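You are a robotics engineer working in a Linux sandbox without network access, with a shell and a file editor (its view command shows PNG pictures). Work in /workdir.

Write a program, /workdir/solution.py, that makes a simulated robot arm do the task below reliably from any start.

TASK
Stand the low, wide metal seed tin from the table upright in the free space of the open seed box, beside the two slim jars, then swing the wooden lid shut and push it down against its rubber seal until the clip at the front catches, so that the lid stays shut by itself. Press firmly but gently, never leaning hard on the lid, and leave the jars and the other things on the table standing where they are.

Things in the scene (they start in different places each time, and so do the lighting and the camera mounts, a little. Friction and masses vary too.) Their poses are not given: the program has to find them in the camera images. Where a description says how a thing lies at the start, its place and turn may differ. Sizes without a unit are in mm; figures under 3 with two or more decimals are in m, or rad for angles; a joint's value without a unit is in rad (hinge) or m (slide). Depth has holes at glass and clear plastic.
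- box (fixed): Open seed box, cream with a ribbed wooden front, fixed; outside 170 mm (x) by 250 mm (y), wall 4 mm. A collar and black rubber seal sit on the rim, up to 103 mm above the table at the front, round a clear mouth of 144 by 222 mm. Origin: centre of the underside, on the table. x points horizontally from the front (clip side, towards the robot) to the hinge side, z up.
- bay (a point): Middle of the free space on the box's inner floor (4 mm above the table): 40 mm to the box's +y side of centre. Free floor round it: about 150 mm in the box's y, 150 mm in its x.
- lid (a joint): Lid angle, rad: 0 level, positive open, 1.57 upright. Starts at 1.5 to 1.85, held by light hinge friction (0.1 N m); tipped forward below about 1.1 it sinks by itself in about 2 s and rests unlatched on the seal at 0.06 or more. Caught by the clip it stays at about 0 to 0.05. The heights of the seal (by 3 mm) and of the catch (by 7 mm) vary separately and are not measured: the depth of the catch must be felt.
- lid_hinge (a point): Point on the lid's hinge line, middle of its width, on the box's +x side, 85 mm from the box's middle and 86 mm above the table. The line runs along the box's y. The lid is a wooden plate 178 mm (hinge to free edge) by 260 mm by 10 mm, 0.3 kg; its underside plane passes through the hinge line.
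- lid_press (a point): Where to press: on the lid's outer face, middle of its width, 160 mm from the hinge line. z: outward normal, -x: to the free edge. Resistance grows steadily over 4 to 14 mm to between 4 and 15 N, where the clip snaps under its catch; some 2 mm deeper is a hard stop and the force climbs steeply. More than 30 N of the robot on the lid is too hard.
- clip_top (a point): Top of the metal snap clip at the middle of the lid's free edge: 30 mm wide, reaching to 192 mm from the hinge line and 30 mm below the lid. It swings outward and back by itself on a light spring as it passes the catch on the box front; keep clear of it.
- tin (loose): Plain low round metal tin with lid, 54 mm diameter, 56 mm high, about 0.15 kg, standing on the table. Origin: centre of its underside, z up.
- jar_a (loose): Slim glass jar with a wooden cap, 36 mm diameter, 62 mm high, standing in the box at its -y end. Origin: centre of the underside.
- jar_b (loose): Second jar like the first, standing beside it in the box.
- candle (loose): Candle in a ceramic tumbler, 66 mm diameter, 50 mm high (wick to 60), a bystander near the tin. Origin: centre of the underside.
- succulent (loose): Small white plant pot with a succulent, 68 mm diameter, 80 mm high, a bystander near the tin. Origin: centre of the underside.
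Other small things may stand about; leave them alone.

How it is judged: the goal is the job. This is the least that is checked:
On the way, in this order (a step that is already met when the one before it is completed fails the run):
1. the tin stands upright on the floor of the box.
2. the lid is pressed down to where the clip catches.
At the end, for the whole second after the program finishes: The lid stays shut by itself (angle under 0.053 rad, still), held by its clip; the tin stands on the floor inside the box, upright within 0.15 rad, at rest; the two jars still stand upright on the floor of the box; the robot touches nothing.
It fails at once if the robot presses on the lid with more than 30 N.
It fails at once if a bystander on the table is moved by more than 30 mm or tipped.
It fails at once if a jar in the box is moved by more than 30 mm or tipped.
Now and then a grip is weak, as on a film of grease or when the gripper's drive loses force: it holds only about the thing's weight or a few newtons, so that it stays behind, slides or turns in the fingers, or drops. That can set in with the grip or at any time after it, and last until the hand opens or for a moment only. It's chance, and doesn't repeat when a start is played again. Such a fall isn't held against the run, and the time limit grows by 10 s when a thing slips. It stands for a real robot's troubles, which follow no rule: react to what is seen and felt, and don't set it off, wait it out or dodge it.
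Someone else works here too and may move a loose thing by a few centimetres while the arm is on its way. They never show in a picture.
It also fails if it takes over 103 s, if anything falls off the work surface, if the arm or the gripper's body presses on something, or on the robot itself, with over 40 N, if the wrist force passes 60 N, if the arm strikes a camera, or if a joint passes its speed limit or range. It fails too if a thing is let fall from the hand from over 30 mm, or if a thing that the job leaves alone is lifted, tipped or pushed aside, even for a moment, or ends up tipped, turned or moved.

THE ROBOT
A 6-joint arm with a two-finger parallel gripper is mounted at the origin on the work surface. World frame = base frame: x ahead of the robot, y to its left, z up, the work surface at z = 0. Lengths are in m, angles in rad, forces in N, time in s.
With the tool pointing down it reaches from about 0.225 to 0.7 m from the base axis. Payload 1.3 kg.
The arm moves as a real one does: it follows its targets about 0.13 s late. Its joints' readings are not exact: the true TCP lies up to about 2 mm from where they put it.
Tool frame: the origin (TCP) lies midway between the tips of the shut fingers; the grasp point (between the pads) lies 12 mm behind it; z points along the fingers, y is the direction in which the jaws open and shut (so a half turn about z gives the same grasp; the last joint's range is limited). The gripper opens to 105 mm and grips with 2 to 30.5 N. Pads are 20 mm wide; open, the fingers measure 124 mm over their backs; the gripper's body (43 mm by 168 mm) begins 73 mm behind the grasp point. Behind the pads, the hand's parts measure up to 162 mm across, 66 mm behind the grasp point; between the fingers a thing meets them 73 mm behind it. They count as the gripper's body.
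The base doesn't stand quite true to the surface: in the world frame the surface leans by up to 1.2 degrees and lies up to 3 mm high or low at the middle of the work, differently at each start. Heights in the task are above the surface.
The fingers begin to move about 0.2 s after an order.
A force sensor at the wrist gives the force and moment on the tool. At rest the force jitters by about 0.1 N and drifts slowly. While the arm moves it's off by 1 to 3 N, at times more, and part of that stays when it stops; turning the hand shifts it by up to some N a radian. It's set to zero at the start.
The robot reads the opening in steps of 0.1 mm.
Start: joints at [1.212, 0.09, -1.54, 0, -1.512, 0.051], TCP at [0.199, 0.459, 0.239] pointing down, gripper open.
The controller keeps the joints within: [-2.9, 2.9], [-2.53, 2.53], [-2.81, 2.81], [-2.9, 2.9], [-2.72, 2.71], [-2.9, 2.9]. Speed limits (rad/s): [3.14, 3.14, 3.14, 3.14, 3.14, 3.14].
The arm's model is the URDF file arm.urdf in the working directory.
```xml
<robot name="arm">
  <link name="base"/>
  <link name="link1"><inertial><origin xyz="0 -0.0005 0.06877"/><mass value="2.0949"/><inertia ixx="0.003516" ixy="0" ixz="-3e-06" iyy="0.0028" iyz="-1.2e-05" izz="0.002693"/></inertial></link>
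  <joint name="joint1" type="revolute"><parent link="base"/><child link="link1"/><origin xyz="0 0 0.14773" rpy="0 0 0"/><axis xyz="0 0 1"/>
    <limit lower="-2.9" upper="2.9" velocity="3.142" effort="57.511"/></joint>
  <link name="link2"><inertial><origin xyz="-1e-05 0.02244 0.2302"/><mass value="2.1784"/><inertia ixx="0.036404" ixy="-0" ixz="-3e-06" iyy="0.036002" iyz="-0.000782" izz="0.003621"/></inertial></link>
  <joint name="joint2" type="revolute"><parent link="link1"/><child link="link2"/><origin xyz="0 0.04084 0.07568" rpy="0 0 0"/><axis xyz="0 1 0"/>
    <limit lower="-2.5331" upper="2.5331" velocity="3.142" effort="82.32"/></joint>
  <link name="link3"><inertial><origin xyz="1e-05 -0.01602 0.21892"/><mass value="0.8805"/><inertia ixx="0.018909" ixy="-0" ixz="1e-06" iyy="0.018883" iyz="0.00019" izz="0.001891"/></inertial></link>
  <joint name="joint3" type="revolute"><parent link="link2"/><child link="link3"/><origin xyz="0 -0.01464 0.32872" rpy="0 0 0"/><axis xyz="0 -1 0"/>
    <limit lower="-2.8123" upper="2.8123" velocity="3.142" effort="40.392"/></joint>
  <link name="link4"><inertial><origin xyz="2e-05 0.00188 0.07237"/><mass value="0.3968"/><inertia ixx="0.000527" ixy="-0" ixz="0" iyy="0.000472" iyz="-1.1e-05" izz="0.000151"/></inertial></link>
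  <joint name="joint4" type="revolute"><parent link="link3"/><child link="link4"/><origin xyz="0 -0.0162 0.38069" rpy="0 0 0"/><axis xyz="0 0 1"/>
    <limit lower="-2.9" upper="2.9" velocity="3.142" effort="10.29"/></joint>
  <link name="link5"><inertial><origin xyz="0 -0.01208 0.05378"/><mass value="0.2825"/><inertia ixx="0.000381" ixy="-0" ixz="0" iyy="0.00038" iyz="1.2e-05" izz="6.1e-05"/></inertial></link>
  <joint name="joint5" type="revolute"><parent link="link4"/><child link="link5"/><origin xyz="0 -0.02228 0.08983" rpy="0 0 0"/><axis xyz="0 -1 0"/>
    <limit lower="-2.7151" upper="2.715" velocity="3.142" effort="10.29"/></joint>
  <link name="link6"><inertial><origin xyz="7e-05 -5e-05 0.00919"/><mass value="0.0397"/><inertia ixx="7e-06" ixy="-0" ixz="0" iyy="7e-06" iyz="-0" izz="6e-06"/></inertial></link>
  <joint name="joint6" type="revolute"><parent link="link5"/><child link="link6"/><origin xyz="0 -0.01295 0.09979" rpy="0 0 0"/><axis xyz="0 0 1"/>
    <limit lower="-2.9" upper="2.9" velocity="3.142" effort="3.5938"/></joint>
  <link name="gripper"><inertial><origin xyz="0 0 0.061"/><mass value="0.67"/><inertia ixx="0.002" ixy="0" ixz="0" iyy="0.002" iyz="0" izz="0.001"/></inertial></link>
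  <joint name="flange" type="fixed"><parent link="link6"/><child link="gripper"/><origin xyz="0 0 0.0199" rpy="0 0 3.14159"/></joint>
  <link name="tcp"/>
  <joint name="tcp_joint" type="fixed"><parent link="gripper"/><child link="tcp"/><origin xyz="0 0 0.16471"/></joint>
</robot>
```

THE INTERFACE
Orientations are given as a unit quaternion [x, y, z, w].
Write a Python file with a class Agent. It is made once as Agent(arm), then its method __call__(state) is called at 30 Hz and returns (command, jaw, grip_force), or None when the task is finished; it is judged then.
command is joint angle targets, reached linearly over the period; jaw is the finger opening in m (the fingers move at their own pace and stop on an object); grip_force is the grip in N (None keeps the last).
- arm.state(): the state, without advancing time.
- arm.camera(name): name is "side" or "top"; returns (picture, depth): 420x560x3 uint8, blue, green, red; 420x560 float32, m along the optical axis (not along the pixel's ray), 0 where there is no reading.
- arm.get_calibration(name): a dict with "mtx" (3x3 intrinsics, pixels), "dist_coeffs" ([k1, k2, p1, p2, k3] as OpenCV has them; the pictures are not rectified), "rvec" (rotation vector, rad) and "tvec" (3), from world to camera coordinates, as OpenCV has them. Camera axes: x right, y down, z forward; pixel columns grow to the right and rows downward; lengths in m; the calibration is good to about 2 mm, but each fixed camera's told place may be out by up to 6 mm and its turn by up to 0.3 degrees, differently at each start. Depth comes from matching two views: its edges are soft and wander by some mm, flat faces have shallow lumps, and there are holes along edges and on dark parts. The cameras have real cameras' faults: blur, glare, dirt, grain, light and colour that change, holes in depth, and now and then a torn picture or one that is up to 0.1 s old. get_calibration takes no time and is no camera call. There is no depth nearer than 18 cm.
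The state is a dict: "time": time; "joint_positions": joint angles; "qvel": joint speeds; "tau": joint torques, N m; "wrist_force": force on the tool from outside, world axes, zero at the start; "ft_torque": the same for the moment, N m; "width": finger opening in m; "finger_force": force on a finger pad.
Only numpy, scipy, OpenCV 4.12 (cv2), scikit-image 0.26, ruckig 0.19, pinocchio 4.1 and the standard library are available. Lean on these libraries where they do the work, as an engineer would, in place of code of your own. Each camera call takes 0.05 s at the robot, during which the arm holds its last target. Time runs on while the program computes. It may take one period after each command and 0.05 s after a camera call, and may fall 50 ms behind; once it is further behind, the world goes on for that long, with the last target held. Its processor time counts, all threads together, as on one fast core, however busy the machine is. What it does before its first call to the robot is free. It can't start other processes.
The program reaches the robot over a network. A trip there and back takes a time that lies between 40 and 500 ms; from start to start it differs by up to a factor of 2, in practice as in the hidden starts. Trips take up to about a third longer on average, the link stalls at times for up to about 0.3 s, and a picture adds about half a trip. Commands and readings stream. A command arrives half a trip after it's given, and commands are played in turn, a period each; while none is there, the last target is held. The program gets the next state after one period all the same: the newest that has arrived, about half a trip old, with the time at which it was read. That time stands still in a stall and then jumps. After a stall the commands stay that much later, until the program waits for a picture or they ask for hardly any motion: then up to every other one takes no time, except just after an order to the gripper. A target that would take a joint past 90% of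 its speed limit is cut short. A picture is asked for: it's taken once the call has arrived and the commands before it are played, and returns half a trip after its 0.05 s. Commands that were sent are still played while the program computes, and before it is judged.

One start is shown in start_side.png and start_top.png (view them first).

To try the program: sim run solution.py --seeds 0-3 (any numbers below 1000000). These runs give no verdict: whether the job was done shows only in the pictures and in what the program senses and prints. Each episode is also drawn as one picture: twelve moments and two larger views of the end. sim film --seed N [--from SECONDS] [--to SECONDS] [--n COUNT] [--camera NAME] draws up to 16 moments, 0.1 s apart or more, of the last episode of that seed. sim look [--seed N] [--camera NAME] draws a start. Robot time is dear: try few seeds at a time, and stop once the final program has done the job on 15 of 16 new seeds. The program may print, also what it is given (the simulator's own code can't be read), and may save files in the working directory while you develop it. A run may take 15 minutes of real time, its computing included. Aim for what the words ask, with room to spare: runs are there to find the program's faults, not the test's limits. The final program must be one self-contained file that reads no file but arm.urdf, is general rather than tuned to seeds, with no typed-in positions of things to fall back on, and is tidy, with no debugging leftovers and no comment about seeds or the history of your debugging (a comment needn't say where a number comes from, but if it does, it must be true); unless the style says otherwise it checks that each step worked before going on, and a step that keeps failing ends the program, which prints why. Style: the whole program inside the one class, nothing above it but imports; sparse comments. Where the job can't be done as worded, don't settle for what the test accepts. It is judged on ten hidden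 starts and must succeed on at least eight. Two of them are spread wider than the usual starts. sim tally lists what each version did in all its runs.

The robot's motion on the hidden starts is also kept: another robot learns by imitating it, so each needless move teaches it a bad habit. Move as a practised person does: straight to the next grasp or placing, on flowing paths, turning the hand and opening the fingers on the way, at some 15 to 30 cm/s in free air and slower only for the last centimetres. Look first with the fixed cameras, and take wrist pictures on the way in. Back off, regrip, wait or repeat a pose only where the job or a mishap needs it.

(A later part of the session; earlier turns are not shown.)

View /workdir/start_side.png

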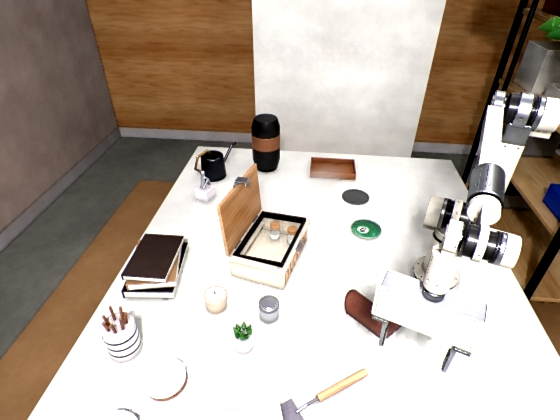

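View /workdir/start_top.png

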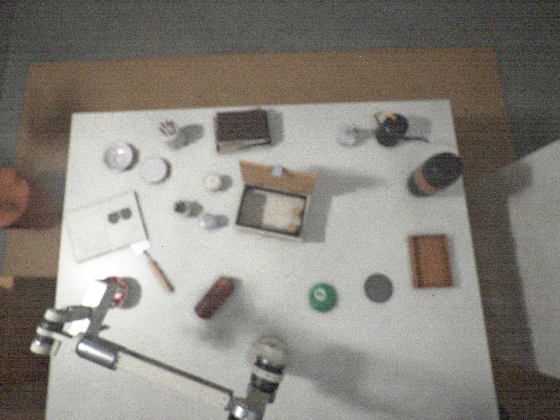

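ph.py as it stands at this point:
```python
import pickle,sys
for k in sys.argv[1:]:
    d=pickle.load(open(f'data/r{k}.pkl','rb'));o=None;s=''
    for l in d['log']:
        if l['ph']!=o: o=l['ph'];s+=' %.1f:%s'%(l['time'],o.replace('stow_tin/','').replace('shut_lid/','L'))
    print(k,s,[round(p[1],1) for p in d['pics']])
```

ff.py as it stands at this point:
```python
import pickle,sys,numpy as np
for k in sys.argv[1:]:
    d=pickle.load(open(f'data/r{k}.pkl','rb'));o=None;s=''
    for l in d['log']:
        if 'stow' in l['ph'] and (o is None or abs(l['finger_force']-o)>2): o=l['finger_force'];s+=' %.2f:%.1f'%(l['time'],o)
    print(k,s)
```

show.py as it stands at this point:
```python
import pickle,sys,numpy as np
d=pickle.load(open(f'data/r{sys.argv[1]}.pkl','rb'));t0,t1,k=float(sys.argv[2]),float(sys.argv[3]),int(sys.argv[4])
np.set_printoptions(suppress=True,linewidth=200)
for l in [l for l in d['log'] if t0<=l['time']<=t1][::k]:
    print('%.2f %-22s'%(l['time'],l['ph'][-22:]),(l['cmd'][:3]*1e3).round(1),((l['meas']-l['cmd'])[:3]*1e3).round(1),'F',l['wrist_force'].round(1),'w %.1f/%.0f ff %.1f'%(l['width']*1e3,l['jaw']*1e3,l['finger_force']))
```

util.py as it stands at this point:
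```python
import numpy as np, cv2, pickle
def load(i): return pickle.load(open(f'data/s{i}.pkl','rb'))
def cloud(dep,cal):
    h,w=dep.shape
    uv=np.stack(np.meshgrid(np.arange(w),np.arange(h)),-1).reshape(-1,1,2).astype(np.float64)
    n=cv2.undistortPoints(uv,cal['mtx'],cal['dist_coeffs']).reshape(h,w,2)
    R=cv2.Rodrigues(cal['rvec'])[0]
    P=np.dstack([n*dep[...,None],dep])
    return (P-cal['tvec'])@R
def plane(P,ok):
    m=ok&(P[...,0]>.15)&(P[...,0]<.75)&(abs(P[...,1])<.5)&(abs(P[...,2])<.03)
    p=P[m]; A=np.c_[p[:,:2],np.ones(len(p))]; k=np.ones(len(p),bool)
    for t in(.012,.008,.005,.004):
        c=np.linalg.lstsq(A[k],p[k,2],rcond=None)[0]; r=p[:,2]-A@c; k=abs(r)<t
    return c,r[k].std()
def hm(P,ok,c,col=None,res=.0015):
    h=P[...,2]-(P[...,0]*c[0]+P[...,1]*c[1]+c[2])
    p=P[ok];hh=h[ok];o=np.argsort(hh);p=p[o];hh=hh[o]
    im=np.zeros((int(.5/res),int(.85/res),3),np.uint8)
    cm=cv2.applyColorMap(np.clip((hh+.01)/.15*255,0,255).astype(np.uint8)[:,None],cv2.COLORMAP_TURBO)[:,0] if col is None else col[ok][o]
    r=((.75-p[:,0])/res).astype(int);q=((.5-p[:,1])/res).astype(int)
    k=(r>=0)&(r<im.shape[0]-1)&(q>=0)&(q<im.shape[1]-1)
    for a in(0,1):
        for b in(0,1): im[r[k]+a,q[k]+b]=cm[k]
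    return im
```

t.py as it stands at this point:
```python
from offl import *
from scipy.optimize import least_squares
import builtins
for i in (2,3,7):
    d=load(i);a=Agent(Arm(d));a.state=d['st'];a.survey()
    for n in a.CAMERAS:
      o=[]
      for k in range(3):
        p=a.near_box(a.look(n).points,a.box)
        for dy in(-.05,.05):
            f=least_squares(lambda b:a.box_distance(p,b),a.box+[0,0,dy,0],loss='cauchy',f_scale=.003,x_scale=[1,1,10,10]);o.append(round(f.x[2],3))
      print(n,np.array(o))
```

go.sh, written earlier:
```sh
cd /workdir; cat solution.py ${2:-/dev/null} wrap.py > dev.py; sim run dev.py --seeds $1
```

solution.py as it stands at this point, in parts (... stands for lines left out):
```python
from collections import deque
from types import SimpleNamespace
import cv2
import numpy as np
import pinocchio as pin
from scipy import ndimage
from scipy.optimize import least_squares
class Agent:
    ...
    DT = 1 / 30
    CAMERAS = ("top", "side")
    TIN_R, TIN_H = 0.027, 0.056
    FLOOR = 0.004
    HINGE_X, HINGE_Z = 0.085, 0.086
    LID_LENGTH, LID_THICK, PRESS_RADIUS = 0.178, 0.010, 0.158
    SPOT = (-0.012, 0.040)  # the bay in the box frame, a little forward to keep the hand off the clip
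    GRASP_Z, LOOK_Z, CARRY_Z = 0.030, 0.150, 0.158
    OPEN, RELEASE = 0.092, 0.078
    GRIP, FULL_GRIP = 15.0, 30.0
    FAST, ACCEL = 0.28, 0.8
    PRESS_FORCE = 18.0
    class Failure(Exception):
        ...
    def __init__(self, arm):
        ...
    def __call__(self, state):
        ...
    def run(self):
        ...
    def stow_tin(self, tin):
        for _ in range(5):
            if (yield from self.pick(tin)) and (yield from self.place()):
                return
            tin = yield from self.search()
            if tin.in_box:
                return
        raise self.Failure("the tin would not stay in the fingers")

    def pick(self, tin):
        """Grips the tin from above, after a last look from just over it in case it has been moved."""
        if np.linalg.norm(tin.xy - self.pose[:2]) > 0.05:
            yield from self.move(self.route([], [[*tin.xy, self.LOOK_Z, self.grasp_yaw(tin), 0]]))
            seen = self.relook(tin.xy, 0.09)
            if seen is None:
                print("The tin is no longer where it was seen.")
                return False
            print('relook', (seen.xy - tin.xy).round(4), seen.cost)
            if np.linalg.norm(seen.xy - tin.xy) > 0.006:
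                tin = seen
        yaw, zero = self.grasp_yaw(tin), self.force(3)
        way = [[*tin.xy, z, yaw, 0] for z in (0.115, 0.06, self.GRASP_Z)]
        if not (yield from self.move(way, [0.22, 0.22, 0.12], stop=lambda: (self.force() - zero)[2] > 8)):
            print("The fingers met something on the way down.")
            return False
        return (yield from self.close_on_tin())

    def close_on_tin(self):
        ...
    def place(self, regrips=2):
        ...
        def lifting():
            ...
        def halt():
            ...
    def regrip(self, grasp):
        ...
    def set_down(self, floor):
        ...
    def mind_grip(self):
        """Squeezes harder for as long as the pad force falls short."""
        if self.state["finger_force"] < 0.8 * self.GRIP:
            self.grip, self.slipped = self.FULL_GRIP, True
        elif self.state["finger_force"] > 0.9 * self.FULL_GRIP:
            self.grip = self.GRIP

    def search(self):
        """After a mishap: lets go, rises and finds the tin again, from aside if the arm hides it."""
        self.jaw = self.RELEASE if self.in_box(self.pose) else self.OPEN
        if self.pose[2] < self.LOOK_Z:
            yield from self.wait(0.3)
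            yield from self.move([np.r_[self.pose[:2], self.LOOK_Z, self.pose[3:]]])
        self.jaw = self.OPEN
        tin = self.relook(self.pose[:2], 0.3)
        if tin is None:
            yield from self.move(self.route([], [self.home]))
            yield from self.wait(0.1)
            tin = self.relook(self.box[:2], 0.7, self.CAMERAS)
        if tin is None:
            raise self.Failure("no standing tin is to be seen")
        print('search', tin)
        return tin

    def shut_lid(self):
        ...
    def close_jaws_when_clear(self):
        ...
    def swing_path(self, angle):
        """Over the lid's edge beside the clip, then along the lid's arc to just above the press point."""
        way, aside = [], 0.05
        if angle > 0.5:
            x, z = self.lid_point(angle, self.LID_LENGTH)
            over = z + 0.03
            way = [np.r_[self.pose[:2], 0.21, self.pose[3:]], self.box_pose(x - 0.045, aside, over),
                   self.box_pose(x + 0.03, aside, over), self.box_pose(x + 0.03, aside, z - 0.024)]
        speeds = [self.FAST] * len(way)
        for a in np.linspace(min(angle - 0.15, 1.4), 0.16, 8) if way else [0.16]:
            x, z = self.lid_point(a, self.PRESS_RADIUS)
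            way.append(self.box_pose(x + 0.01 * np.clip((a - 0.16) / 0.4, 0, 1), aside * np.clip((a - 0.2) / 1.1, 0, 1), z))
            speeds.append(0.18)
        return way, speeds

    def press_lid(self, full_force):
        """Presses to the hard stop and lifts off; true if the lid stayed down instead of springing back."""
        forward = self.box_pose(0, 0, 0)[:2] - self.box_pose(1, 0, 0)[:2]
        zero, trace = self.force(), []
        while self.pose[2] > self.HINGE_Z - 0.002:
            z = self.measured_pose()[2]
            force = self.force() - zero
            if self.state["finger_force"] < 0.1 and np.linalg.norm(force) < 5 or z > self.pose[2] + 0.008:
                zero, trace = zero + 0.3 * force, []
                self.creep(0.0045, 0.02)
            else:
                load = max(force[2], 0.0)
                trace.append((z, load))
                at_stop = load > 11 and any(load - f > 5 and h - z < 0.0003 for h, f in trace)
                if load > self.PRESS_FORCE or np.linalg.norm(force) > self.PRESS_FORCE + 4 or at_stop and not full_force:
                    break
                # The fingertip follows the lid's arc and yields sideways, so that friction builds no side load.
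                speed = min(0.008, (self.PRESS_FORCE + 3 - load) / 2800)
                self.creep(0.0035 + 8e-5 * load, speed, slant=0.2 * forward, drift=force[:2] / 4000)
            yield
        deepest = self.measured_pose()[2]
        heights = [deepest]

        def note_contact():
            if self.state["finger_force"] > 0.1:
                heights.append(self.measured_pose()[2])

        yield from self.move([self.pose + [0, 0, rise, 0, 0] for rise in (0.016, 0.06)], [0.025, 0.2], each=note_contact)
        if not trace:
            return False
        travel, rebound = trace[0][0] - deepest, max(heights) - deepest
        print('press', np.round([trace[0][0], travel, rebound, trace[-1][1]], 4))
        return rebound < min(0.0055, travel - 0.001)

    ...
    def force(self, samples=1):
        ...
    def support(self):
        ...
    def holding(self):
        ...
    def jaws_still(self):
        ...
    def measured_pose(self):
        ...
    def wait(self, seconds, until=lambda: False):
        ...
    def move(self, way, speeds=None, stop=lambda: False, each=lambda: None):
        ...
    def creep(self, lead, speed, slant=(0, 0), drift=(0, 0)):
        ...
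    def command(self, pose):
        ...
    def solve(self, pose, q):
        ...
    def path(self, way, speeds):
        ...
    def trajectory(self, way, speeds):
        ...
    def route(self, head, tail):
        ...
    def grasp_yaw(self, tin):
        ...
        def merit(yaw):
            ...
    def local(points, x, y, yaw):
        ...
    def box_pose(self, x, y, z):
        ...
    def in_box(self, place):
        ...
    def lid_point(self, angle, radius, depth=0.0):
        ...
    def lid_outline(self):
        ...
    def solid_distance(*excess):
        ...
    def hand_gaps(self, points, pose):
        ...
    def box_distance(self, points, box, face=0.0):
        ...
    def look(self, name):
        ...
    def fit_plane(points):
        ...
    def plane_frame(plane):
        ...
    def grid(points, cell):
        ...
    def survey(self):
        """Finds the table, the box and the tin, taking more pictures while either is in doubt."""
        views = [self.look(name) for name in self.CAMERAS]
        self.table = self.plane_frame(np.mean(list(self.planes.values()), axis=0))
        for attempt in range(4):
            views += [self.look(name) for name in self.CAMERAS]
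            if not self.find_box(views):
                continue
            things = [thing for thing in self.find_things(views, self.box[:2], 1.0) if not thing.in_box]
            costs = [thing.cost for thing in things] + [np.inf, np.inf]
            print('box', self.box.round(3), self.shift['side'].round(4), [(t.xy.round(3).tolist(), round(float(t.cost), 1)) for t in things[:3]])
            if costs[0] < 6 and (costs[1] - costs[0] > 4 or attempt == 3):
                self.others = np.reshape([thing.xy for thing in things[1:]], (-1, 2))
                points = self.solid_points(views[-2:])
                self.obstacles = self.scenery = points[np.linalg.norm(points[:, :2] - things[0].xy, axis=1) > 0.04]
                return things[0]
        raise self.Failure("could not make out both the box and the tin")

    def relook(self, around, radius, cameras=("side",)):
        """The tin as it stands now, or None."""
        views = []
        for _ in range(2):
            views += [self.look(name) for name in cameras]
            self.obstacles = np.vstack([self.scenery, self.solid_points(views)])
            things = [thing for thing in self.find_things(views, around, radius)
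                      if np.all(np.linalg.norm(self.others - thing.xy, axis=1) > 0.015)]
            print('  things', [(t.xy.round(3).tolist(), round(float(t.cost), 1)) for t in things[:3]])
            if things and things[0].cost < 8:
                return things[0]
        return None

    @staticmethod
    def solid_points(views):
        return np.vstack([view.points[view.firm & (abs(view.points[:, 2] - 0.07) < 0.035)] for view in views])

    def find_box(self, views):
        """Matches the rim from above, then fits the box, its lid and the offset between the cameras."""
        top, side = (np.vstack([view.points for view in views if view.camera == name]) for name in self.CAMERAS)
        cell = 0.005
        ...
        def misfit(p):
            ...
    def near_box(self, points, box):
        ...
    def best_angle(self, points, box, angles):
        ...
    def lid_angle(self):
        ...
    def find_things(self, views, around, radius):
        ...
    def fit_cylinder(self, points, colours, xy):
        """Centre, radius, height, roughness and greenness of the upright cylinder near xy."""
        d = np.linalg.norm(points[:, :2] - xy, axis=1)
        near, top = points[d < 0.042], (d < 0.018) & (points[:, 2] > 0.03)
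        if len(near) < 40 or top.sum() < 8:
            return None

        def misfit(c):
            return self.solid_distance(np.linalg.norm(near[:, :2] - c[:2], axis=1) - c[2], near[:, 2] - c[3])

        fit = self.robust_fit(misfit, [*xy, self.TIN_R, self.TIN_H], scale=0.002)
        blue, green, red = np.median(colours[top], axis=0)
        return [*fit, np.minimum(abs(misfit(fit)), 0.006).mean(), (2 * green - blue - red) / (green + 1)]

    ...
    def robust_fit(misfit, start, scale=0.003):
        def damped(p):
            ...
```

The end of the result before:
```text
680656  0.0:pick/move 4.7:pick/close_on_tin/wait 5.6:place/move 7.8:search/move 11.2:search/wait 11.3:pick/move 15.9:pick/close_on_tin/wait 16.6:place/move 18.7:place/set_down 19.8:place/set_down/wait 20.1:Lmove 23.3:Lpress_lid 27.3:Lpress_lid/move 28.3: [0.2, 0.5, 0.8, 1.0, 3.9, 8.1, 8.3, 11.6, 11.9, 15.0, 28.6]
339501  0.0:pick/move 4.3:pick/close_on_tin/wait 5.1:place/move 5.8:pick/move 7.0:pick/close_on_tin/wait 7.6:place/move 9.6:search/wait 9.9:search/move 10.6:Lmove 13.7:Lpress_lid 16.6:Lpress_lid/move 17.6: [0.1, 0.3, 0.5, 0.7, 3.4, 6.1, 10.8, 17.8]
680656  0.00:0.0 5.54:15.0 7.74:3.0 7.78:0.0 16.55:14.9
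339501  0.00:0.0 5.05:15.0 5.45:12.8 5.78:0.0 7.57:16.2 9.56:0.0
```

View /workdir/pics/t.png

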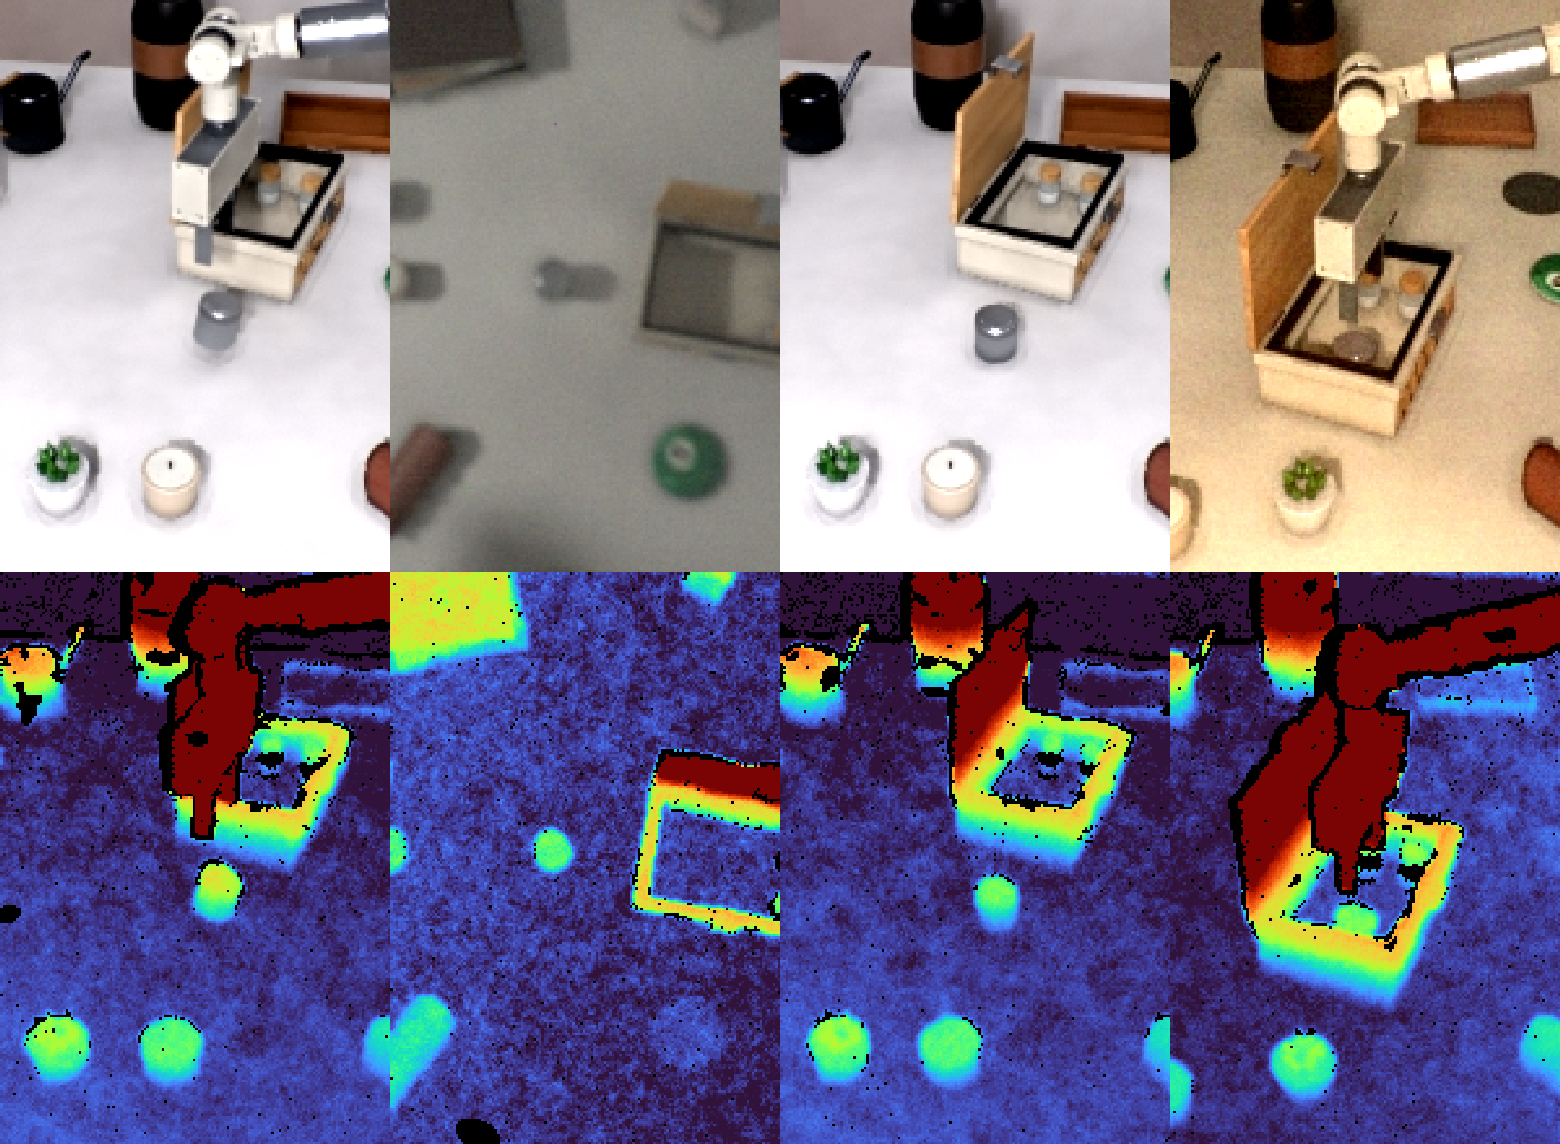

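```bash
cd /workdir; python - <<'E'
s=open('solution.py').read()
def rep(a,b):
    global s
    assert s.count(a)==1,a
    s=s.replace(a,b)
rep("< 0.8 * self.GRIP","< 0.9 * self.GRIP")
rep('''        for _ in range(5):
            if (yield from self.pick(tin)) and''','''        for attempt in range(5):
            if (yield from self.pick(tin, trust=attempt > 0)) and''')
rep("def pick(self, tin):","def pick(self, tin, trust):")
rep('''            if seen is None:
                print("The tin is no longer where it was seen.")
                return False
            print('relook', (seen.xy - tin.xy).round(4), seen.cost)
            if np.linalg.norm(seen.xy - tin.xy) > 0.006:''','''            if seen is None and not trust:
                print("The tin is not to be seen under the hand.")
                return False
            if seen and np.linalg.norm(seen.xy - tin.xy) > 0.006:''')
rep('''        if self.pose[2] < self.LOOK_Z:
            yield from self.wait(0.3)
            yield from self.move([np.r_[self.pose[:2], self.LOOK_Z, self.pose[3:]]])
        self.jaw = self.OPEN
''','''        if self.state["width"] > 0.05:
            yield from self.wait(1.0, until=lambda: self.state["width"] > 0.07)
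        yield from self.move([np.r_[self.pose[:2], max(self.pose[2], self.LOOK_Z), self.pose[3:]]])
        self.jaw = self.OPEN
        yield from self.wait(0.4)  # a fallen tin bounces
''')
rep("0.16, 8) if way else [0.16]","0.14, 8) if way else [0.14]")
rep("(a - 0.16) / 0.4","(a - 0.14) / 0.4")
a=s.index("        zero, trace = self.force(), []");b=s.index("                trace.append")
s=s[:a]+'''        yield from self.wait(1.0, until=lambda: self.measured_pose()[2] < self.pose[2] + 0.006 or self.state["finger_force"] > 4)
        zero, trace = self.force(2), []
        while self.pose[2] > self.HINGE_Z - 0.004:
            z = self.measured_pose()[2]
            force = self.force() - zero
            if self.state["finger_force"] < 0.1 and np.linalg.norm(force) < 4:
                zero, trace = zero + 0.3 * force, []
                self.creep(0.0055, 0.02)
            else:
                load = max(force[2], 2 * self.state["finger_force"])
'''+s[b:]
rep("0.0035 + 8e-5 * load","0.0035 + 1.4e-4 * load")
rep("points = self.solid_points(views[-2:])","points = self.solid_points(views[-2:], 0.2)")
rep("self.solid_points(views)]","self.solid_points(views, 0.105)]")
rep('''solid_points(views):
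        return np.vstack([view.points[view.firm & (abs(view.points[:, 2] - 0.07) < 0.035)] for view in views])''','''solid_points(views, ceiling):
        points = np.vstack([view.points[view.firm] for view in views])
        return points[(points[:, 2] > 0.035) & (points[:, 2] < ceiling)]''')
rep("        blue, green, red =","        if np.linalg.norm(fit[:2] - xy) > 0.02:\n            return None\n        blue, green, red =")
open('solution.py','w').write(s)
E
(echo; echo "_DROP_Y=0.225"; cat inj.py) > i1.py; bash go.sh 6 i1.py; (echo; echo "_DROP_Y=0.19"; cat inj.py) > i1.py; bash go.sh 3 i1.py
```

```text
seed 6: ran (24.87 s, 0.35 s of it while the program computed)
  peaks (forces smoothed over 0.04 s; joint_speed as a share of its limit): {'wrist_N': 18.25, 'joint_speed': 0.45}
  printed:
    box [ 0.41  -0.243 -0.104  1.637] [-0.0002 -0.0036  0.    ] [([0.53, 0.261], 0.4), ([0.55, 0.367], 14.7), ([0.627, 0.139], 52.8)]
      things [([0.531, 0.26], 0.3)]
    The tin slipped out of the fingers.
      things [([0.424, -0.072], 0.8), ([0.358, -0.329], 19.2)]
    search namespace(xy=array([ 0.42384255, -0.07224152]), in_box=np.False_, cost=np.float64(0.8025952432373988))
      things [([0.424, -0.075], 0.3)]
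    floor 0.0005
    press [1.07600e-01 7.60000e-03 2.40000e-03 1.22065e+01]
    angle 0.04635773061878463
    Done: the tin is in the box and the clip holds the lid.
    KEY 346849
seed 6 drawn, picture: /workdir/pics/film_24_6.png
1 run
seed 3: ran (29.65 s, 0.38 s of it while the program computed)
  peaks (forces smoothed over 0.04 s; joint_speed as a share of its limit): {'wrist_N': 20.47, 'joint_speed': 0.47}; upsets: ['tin was moved 25 mm at 2.5 s']
  printed:
    box [ 0.545 -0.107  0.027  1.592] [-0.0001 -0.0015  0.    ] [([0.645, 0.295], 1.0), ([0.521, 0.378], 10.4), ([0.448, 0.212], 50.4)]
      things [([0.631, 0.316], 0.0)]
    The tin slipped out of the fingers.
      things [([0.556, 0.086], 6.6), ([0.51, -0.21], 20.8)]
    search namespace(xy=array([0.55575811, 0.08638331]), in_box=np.False_, cost=np.float64(6.578800167984857))
      things [([0.558, 0.086], 6.9)]
    The grip is weak: putting the tin down to grip it afresh.
    The grip is weak: putting the tin down to grip it afresh.
    floor 0.0002
    press [1.05200e-01 1.38000e-02 2.70000e-03 1.75454e+01]
    angle 0.017520032525610484
    Done: the tin is in the box and the clip holds the lid.
    KEY 685080
seed 3 drawn, picture: /workdir/pics/film_25_3.png
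1 run
```

```bash
cd /workdir; python ph.py 346849 685080; python ff.py 346849 685080; python show.py 685080 10 17 3; python - <<'E'
from util import *
r=[];r2=[]
for k,idx in(('346849',(5,)),('685080',(4,5,6))):
  d=pickle.load(open(f'data/r{k}.pkl','rb'))
  for i in idx:
    n,t,(im,dep)=d['pics'][i]
    P=cloud(dep,d['cal'][n]);h=P[...,2]
    c=cv2.applyColorMap(np.clip((h+.01)/.1*255,0,255).astype(np.uint8),cv2.COLORMAP_TURBO);c[dep==0]=0
    sl=np.s_[210:310,240:340] if i!=4 else np.s_[280:380,160:260]
    f=lambda x:cv2.resize(x[sl],None,fx=4,fy=4,interpolation=cv2.INTER_CUBIC)
    r.append(f(im));r2.append(f(c))
cv2.imwrite('pics/t.png',np.vstack([np.hstack(r),np.hstack(r2)]))
E
```

View /workdir/pics/t.png

```text
346849  0.0:pick/move 4.3:pick/close_on_tin/wait 5.0:place/move 7.0:search/wait 7.7:search/move 7.7:search/wait 8.2:pick/move 11.4:pick/close_on_tin/wait 12.1:place/move 15.0:place/set_down 16.0:place/set_down/wait 16.3:Lmove 19.7:Lpress_lid/wait 19.9:Lpress_lid 22.3:Lpress_lid/move 23.2: [0.2, 0.4, 0.6, 0.8, 3.4, 8.4, 10.5, 23.5]
685080  0.0:pick/move 4.6:pick/close_on_tin/wait 5.2:place/move 7.1:search/wait 7.7:search/move 7.7:search/wait 8.2:pick/move 10.9:pick/close_on_tin/wait 11.5:place/move 11.5:place/regrip/move 11.7:place/regrip/wait 11.9:place/regrip/move 12.0:place/regrip/wait 12.1:place/regrip/close_on_tin/wait 12.6:place/place/move 12.6:place/place/regrip/move 12.7:place/place/regrip/wait 13.0:place/place/regrip/move 13.1:place/place/regrip/wait 13.2:place/place/regrip/close_on_tin/wait 13.7:place/place/place/move 15.7:place/place/place/set_down 18.9:place/place/place/set_down/wait 19.1:Lmove 22.4:Lpress_lid/wait 22.5:Lpress_lid 27.1:Lpress_lid/move 28.1: [0.1, 0.3, 0.5, 0.7, 3.6, 8.4, 9.9, 28.3]
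346849  0.00:0.0 4.92:15.0 6.99:0.0 12.03:15.0
685080  0.00:0.0 5.18:15.0 7.05:0.0 11.43:12.9 11.63:25.3 11.67:12.8 12.00:1.4 12.53:5.5 12.57:12.8 12.73:29.1 12.77:15.2 13.07:1.3 13.66:13.6 13.83:16.0 13.85:9.7 13.90:5.9 14.07:27.7 14.20:13.4 14.33:27.5 14.47:13.5 14.63:27.4 14.79:13.5
10.00 stow_tin/pick/move     [555.8  86.4 149.1] [-1.3 -1.7  2.1] F [-0.4 -0.9 -0.4] w 92.0/92 ff 0.0
10.08 stow_tin/pick/move     [555.8  86.4 142.6] [-0.8 -1.2  8.3] F [-0.3 -0.7 -0.4] w 92.0/92 ff 0.0
10.18 stow_tin/pick/move     [555.8  86.4 127.9] [-0.5 -0.7 22.4] F [-0.5 -0.8 -0.1] w 92.0/92 ff 0.0
10.30 stow_tin/pick/move     [555.8  86.4 106.9] [ 1.3 -0.  41.3] F [-0.7 -1.3  0.6] w 92.0/92 ff 0.0
10.40 stow_tin/pick/move     [555.8  86.4  84.9] [ 2.9  0.4 55.1] F [-0.3 -0.2  0.3] w 92.0/92 ff 0.0
10.49 stow_tin/pick/move     [555.8  86.4  64.2] [ 2.3  0.4 59.5] F [-1.9 -0.8  0.7] w 92.0/92 ff 0.0
10.60 stow_tin/pick/move     [555.8  86.4  48.5] [ 1.8  0.4 51.9] F [-0.4 -1.4 -0.1] w 92.0/92 ff 0.0
10.70 stow_tin/pick/move     [555.8  86.4  36.8] [ 1.4  0.4 41.9] F [ 0.1 -0.8 -0.6] w 92.0/92 ff 0.0
10.79 stow_tin/pick/move     [555.8  86.4  30.8] [ 1.   0.4 30.3] F [-1.2 -0.3 -1. ] w 92.0/92 ff 0.0
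10.90 pick/close_on_tin/wait [555.8  86.4  30. ] [ 0.8  0.4 15.2] F [-0.7 -1.2 -0.6] w 92.0/0 ff 0.0
10.99 pick/close_on_tin/wait [555.8  86.4  30. ] [0.3 0.3 5.8] F [ 0.  -0.9 -0.5] w 92.0/0 ff 0.0
11.08 pick/close_on_tin/wait [555.8  86.4  30. ] [0.1 0.2 1.4] F [-0.3 -0.4 -0.8] w 92.0/0 ff 0.0
11.18 pick/close_on_tin/wait [555.8  86.4  30. ] [0.4 0.3 0.6] F [-0.1 -0.5 -0.1] w 92.0/0 ff 0.0
11.28 pick/close_on_tin/wait [555.8  86.4  30. ] [0.5 0.3 0.6] F [-0.3 -0.8 -0.2] w 82.8/0 ff 0.0
11.38 pick/close_on_tin/wait [555.8  86.4  30. ] [0.4 0.3 0.5] F [-0.4 -0.7  0. ] w 61.7/0 ff 0.0
11.50 stow_tin/place/move    [555.8  86.4  30.3] [ 0.3  0.2 -0. ] F [-0.2 -0.6 -0.2] w 54.5/0 ff 12.6
11.59 _tin/place/regrip/move [555.8  86.4  30. ] [0.3 0.2 0.3] F [-0.2 -0.7 -0.2] w 54.5/0 ff 12.6
11.69 _tin/place/regrip/wait [555.8  86.4  30. ] [0.3 0.2 0.3] F [-0.6 -0.5  0.7] w 54.1/78 ff 12.9
11.78 _tin/place/regrip/wait [555.8  86.4  30. ] [0.3 0.2 0.3] F [-0.8 -0.6  0.8] w 54.1/78 ff 12.9
11.89 _tin/place/regrip/wait [555.8  86.4  30. ] [0.3 0.2 0.3] F [-0.7 -0.5  0.8] w 54.1/78 ff 12.9
12.00 _tin/place/regrip/move [555.8  86.4  30. ] [0.3 0.2 0.3] F [-0.3 -0.3  0.8] w 55.0/78 ff 1.4
12.10 grip/close_on_tin/wait [555.8  86.4  30. ] [0.  0.2 0. ] F [-0.5 -0.9 -0.1] w 71.1/0 ff 0.0
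12.20 grip/close_on_tin/wait [555.8  86.4  30. ] [-0.   0.2 -0. ] F [-0.5 -0.8 -0.2] w 77.2/0 ff 0.0
12.29 grip/close_on_tin/wait [555.8  86.4  30. ] [-0.   0.2 -0. ] F [-0.3 -0.7 -0.3] w 77.9/0 ff 0.0
12.40 grip/close_on_tin/wait [555.8  86.4  30. ] [-0.1  0.1 -0. ] F [-0.3 -0.8 -0. ] w 77.2/0 ff 0.0
12.48 grip/close_on_tin/wait [555.8  86.4  30. ] [-0.1  0.1 -0. ] F [-0.3 -0.7 -0.2] w 63.9/0 ff 0.0
12.60 w_tin/place/place/move [555.8  86.4  30.3] [-0.3  0.1 -0.6] F [-0.3 -0.9  0.7] w 54.5/0 ff 12.9
12.70 lace/place/regrip/move [555.8  86.4  30. ] [-0.3  0.1 -0.3] F [-0.4 -0.9  0.6] w 54.5/0 ff 12.8
12.80 lace/place/regrip/wait [555.8  86.4  30. ] [ 0.5 -0.1  0.6] F [ 0.6 -1.3  7.3] w 50.4/78 ff 15.2
12.90 lace/place/regrip/wait [555.8  86.4  30. ] [ 0.5 -0.1  0.6] F [ 0.6 -1.3  7.3] w 50.4/78 ff 15.2
12.99 lace/place/regrip/move [555.8  86.4  30. ] [ 0.5 -0.1  0.6] F [ 0.6 -1.3  7.3] w 50.4/78 ff 15.2
13.09 lace/place/regrip/wait [555.8  86.4  30. ] [-0.4 -0.1 -0.2] F [-1.4 -0.4 -0.9] w 54.1/78 ff 0.0
13.19 grip/close_on_tin/wait [555.8  86.4  30. ] [-0.6 -0.2 -0.5] F [-0.2 -0.7 -0. ] w 72.0/0 ff 0.0
13.29 grip/close_on_tin/wait [555.8  86.4  30. ] [-0.7 -0.2 -0.5] F [-0.4 -1.  -0.1] w 77.3/0 ff 0.0
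13.40 grip/close_on_tin/wait [555.8  86.4  30. ] [-0.7 -0.2 -0.6] F [-0.3 -0.8 -0.1] w 77.9/0 ff 0.0
13.50 grip/close_on_tin/wait [555.8  86.4  30. ] [-0.7 -0.2 -0.5] F [-0.2 -0.7 -0.2] w 77.6/0 ff 0.0
13.60 grip/close_on_tin/wait [555.8  86.4  30. ] [-0.7 -0.2 -0.5] F [-0.3 -0.7 -0.4] w 62.2/0 ff 0.0
13.68 place/place/place/move [555.8  86.4  30.3] [-0.7 -0.2 -0.9] F [-0.4 -0.8 -1. ] w 51.4/0 ff 13.5
13.78 place/place/place/move [555.8  86.4  34.3] [-0.7 -0.2 -4.9] F [-0.3 -0.7 -0.8] w 51.4/0 ff 13.7
13.90 place/place/place/move [555.8  86.4  46.3] [ -0.3  -0.2 -16.5] F [-0.4 -0.7  3.1] w 51.3/0 ff 5.9
14.00 place/place/place/move [555.8  86.4  66.3] [ -0.3  -0.2 -36.2] F [ 1.  -0.2  4.3] w 51.0/0 ff 5.7
14.09 place/place/place/move [555.8  86.4  93. ] [ -3.5  -0.8 -61.4] F [-1.8 -0.8 -3.2] w 49.7/0 ff 27.3
14.20 place/place/place/move [555.5  84.7 120.4] [ -5.5   0.5 -76.9] F [-1.1 -0.8 -3.9] w 50.0/0 ff 13.4
14.29 place/place/place/move [554.6  78.7 141.6] [ -3.5   6.7 -78. ] F [ 0.3  0.1 -2.6] w 50.1/0 ff 13.5
14.39 place/place/place/move [552.9  67.9 154. ] [ -0.9  17.5 -63.7] F [-0.4 -0.4 -1.5] w 49.7/0 ff 27.4
14.49 place/place/place/move [550.7  53.3 157.9] [  2.   30.  -41.1] F [ 0.5  0.1 -1.8] w 50.1/0 ff 13.5
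14.59 place/place/place/move [548.4  38.2 158. ] [  4.   38.8 -20.7] F [ 0.1 -1.1 -1.1] w 50.1/0 ff 13.6
14.70 place/place/place/move [546.1  23.1 158. ] [ 4.7 41.7 -8.3] F [-1.3 -0.4 -1.9] w 49.7/0 ff 27.4
14.79 place/place/place/move [543.8   8.1 158. ] [ 6.9 43.9 -2.7] F [-0.2 -0.5 -1.2] w 50.1/0 ff 13.5
14.90 place/place/place/move [541.6  -7.  158. ] [ 6.6 42.7 -1.8] F [-0.6 -1.3 -2.1] w 50.1/0 ff 13.5
14.93 place/place/place/move [539.3 -22.1 158. ] [ 8.  52.7 -1.9] F [-1.2 -1.1 -1.5] w 50.1/0 ff 13.5
14.93 place/place/place/move [537.  -37.2 158. ] [10.3 67.8 -1.8] F [-1.2 -1.1 -1.5] w 50.1/0 ff 13.5
15.19 place/place/place/move [534.8 -51.6 155.1] [ 7.  50.8  0.9] F [ 0.3 -0.9 -1.6] w 50.1/0 ff 13.5
15.29 place/place/place/move [533.3 -61.6 144. ] [ 8.4 59.1 12.2] F [-0.6 -0.1 -1.8] w 50.1/0 ff 13.5
15.39 place/place/place/move [532.5 -66.8 123.7] [ 7.8 55.2 32.8] F [ 1.1  1.2 -2.4] w 50.1/0 ff 13.5
15.50 place/place/place/move [532.3 -67.8  96.5] [ 5.7 40.8 60. ] F [ 1.  -0.2 -1.4] w 50.1/0 ff 13.5
15.58 place/place/place/move [532.3 -67.8  72.4] [ 4.  28.3 83.6] F [-0.3  0.1 -2.3] w 50.1/0 ff 13.5
15.70 e/place/place/set_down [532.3 -67.8  60.7] [ 2.4 13.1 90.3] F [ 1.6 -1.3 -1.7] w 50.1/0 ff 13.5
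15.80 e/place/place/set_down [532.3 -67.8  60.6] [ 2.2  4.7 79.2] F [ 0.6 -0.7 -1.6] w 50.1/0 ff 13.6
15.90 e/place/place/set_down [532.3 -67.8  60.6] [ 1.9  1.  57. ] F [-0.1 -0.5 -2.1] w 50.1/0 ff 13.5
15.98 e/place/place/set_down [532.3 -67.8  60.5] [ 1.1  0.3 35. ] F [ 1.2 -2.2 -2.8] w 50.1/0 ff 13.5
16.10 e/place/place/set_down [532.3 -67.8  60.5] [-0.5  0.3 10.1] F [-0.8 -0.1 -4.7] w 50.1/0 ff 13.5
16.20 e/place/place/set_down [532.3 -67.8  60.1] [-0.5  0.3  3.1] F [ 0.1 -0.4 -2.4] w 50.1/0 ff 13.5
16.29 e/place/place/set_down [532.3 -67.8  59.2] [0.4 0.3 3.3] F [-0.  -0.5 -1.6] w 50.1/0 ff 13.5
16.40 e/place/place/set_down [532.3 -67.8  58.6] [0.7 0.1 3.3] F [-0.2 -0.7 -1.7] w 50.1/0 ff 13.5
16.49 e/place/place/set_down [532.3 -67.8  57.9] [ 0.8 -0.   3.2] F [-0.  -0.5 -1.9] w 50.1/0 ff 13.5
16.59 e/place/place/set_down [532.3 -67.8  56.9] [ 0.6 -0.   3.1] F [-0.  -0.3 -1.8] w 50.1/0 ff 13.5
16.70 e/place/place/set_down [532.3 -67.8  55.7] [ 0.3 -0.   3.1] F [-0.  -0.7 -1.5] w 50.1/0 ff 13.5
16.80 e/place/place/set_down [532.3 -67.8  54.7] [ 0.2 -0.   3.1] F [ 0.2 -0.3 -2.2] w 50.1/0 ff 13.5
16.89 e/place/place/set_down [532.3 -67.8  53.5] [ 0.1 -0.   3.1] F [-0.2 -0.2 -2.1] w 50.1/0 ff 13.5
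16.99 e/place/place/set_down [532.3 -67.8  52.4] [0.  0.  3.1] F [ 0.2 -0.5 -1.8] w 50.1/0 ff 13.5
```

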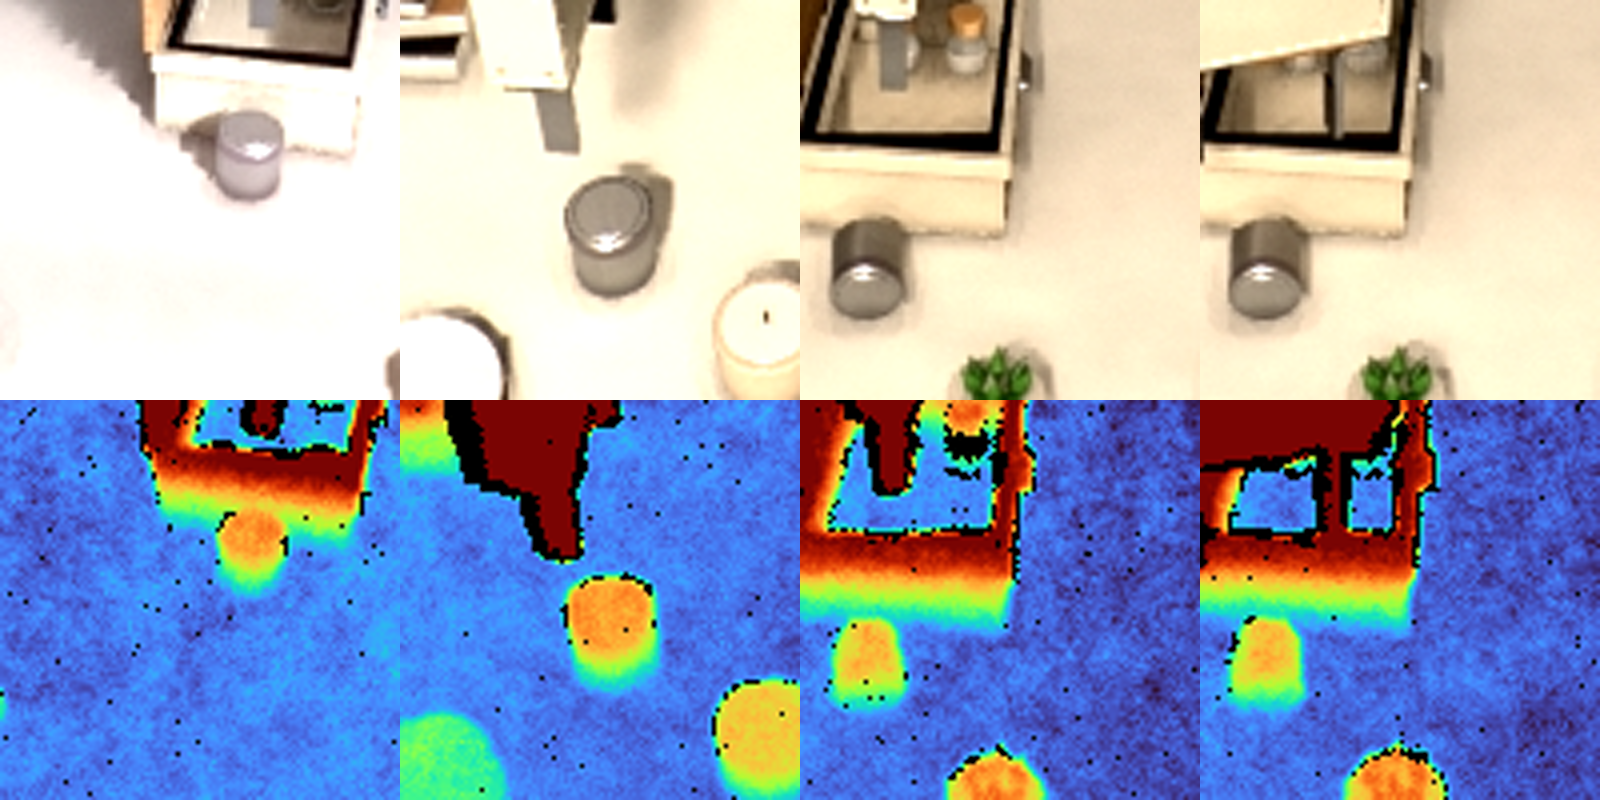

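```bash
cd /workdir; cat > t.py <<'E'
from util import *
import glob
from solution import Agent
class Arm:
    def __init__(s,d): s.d=d;s.k=-1
    def camera(s,n): s.k+=1;assert s.d['pics'][s.k][0]==n;return s.d['pics'][s.k][2]
    def get_calibration(s,n): return s.d['cal'][n]
import io,contextlib
for f in sorted(glob.glob('data/r*.pkl')):
    d=pickle.load(open(f,'rb'))
    if [p[0] for p in d['pics'][:4]]!=['top','side']*2: continue
    a=Agent(Arm(d))
    with contextlib.redirect_stdout(io.StringIO()): a.survey()
    o=''
    for n,t,_ in d['pics'][4:-1]:
        v=a.look(n);th=a.find_things([v],a.box[:2],.8)
        if not th or th[0].cost>10: continue
        xy=th[0].xy;p=v.points[(np.linalg.norm(v.points[:,:2]-xy,axis=1)<.045)&(v.points[:,2]<.1)];p=p[a.box_distance(p,a.box)>.01]-[0,0,.004*th[0].in_box]
        def st(c): return a.solid_distance(np.linalg.norm(p[:,:2]-c[:2],axis=1)-.027,p[:,2]-c[2])
        def ly(c):
            x,y,z=a.local(p,c[0],c[1],c[3]).T;return a.solid_distance(np.hypot(y,z-c[2]+.027)-.027,abs(x)-.028)
        e=lambda fn,s:np.log1p((fn(a.robust_fit(fn,s))/.003)**2).mean()
        s=e(st,[*xy,.056]);l=min(e(ly,[*xy,.054,w]) for w in(0,.8,1.6,2.4))
        o+=' | %s %.1f: %.2f/%.2f=%.2f'%(n,th[0].cost,s,l,s/l)
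    print(f[6:12],o)
E
OMP_NUM_THREADS=1 python t.py
```

```text
147513  | side 0.5: 0.35/0.56=0.62
204258  | side 0.0: 0.43/0.51=0.85
287610  | side 0.4: 0.46/0.50=0.91
312214  | side 0.1: 0.38/0.59=0.64
339501  | side 0.3: 0.43/0.60=0.72 | side 0.0: 0.44/0.55=0.81 | side 7.0: 0.92/0.90=1.02
346849  | side 0.3: 0.41/0.59=0.69 | side 0.8: 0.47/0.58=0.81 | side 0.3: 0.51/0.50=1.02
511239  | side 1.3: 0.45/0.64=0.70
654496  | side 2.7: 0.55/0.60=0.92 | side 1.6: 0.45/0.52=0.87
680656  | side 2.3: 0.44/0.64=0.68 | side 3.5: 0.56/0.52=1.06 | top 3.5: 0.60/0.57=1.05 | side 2.0: 0.50/0.53=0.95 | side 0.4: 0.47/0.49=0.95
685080  | side 0.0: 0.31/0.60=0.51 | side 6.6: 0.72/0.43=1.68 | side 6.9: 0.71/0.36=1.99
825762  | side 1.3: 0.37/0.58=0.64
871531  | side 0.7: 0.42/0.52=0.80
```

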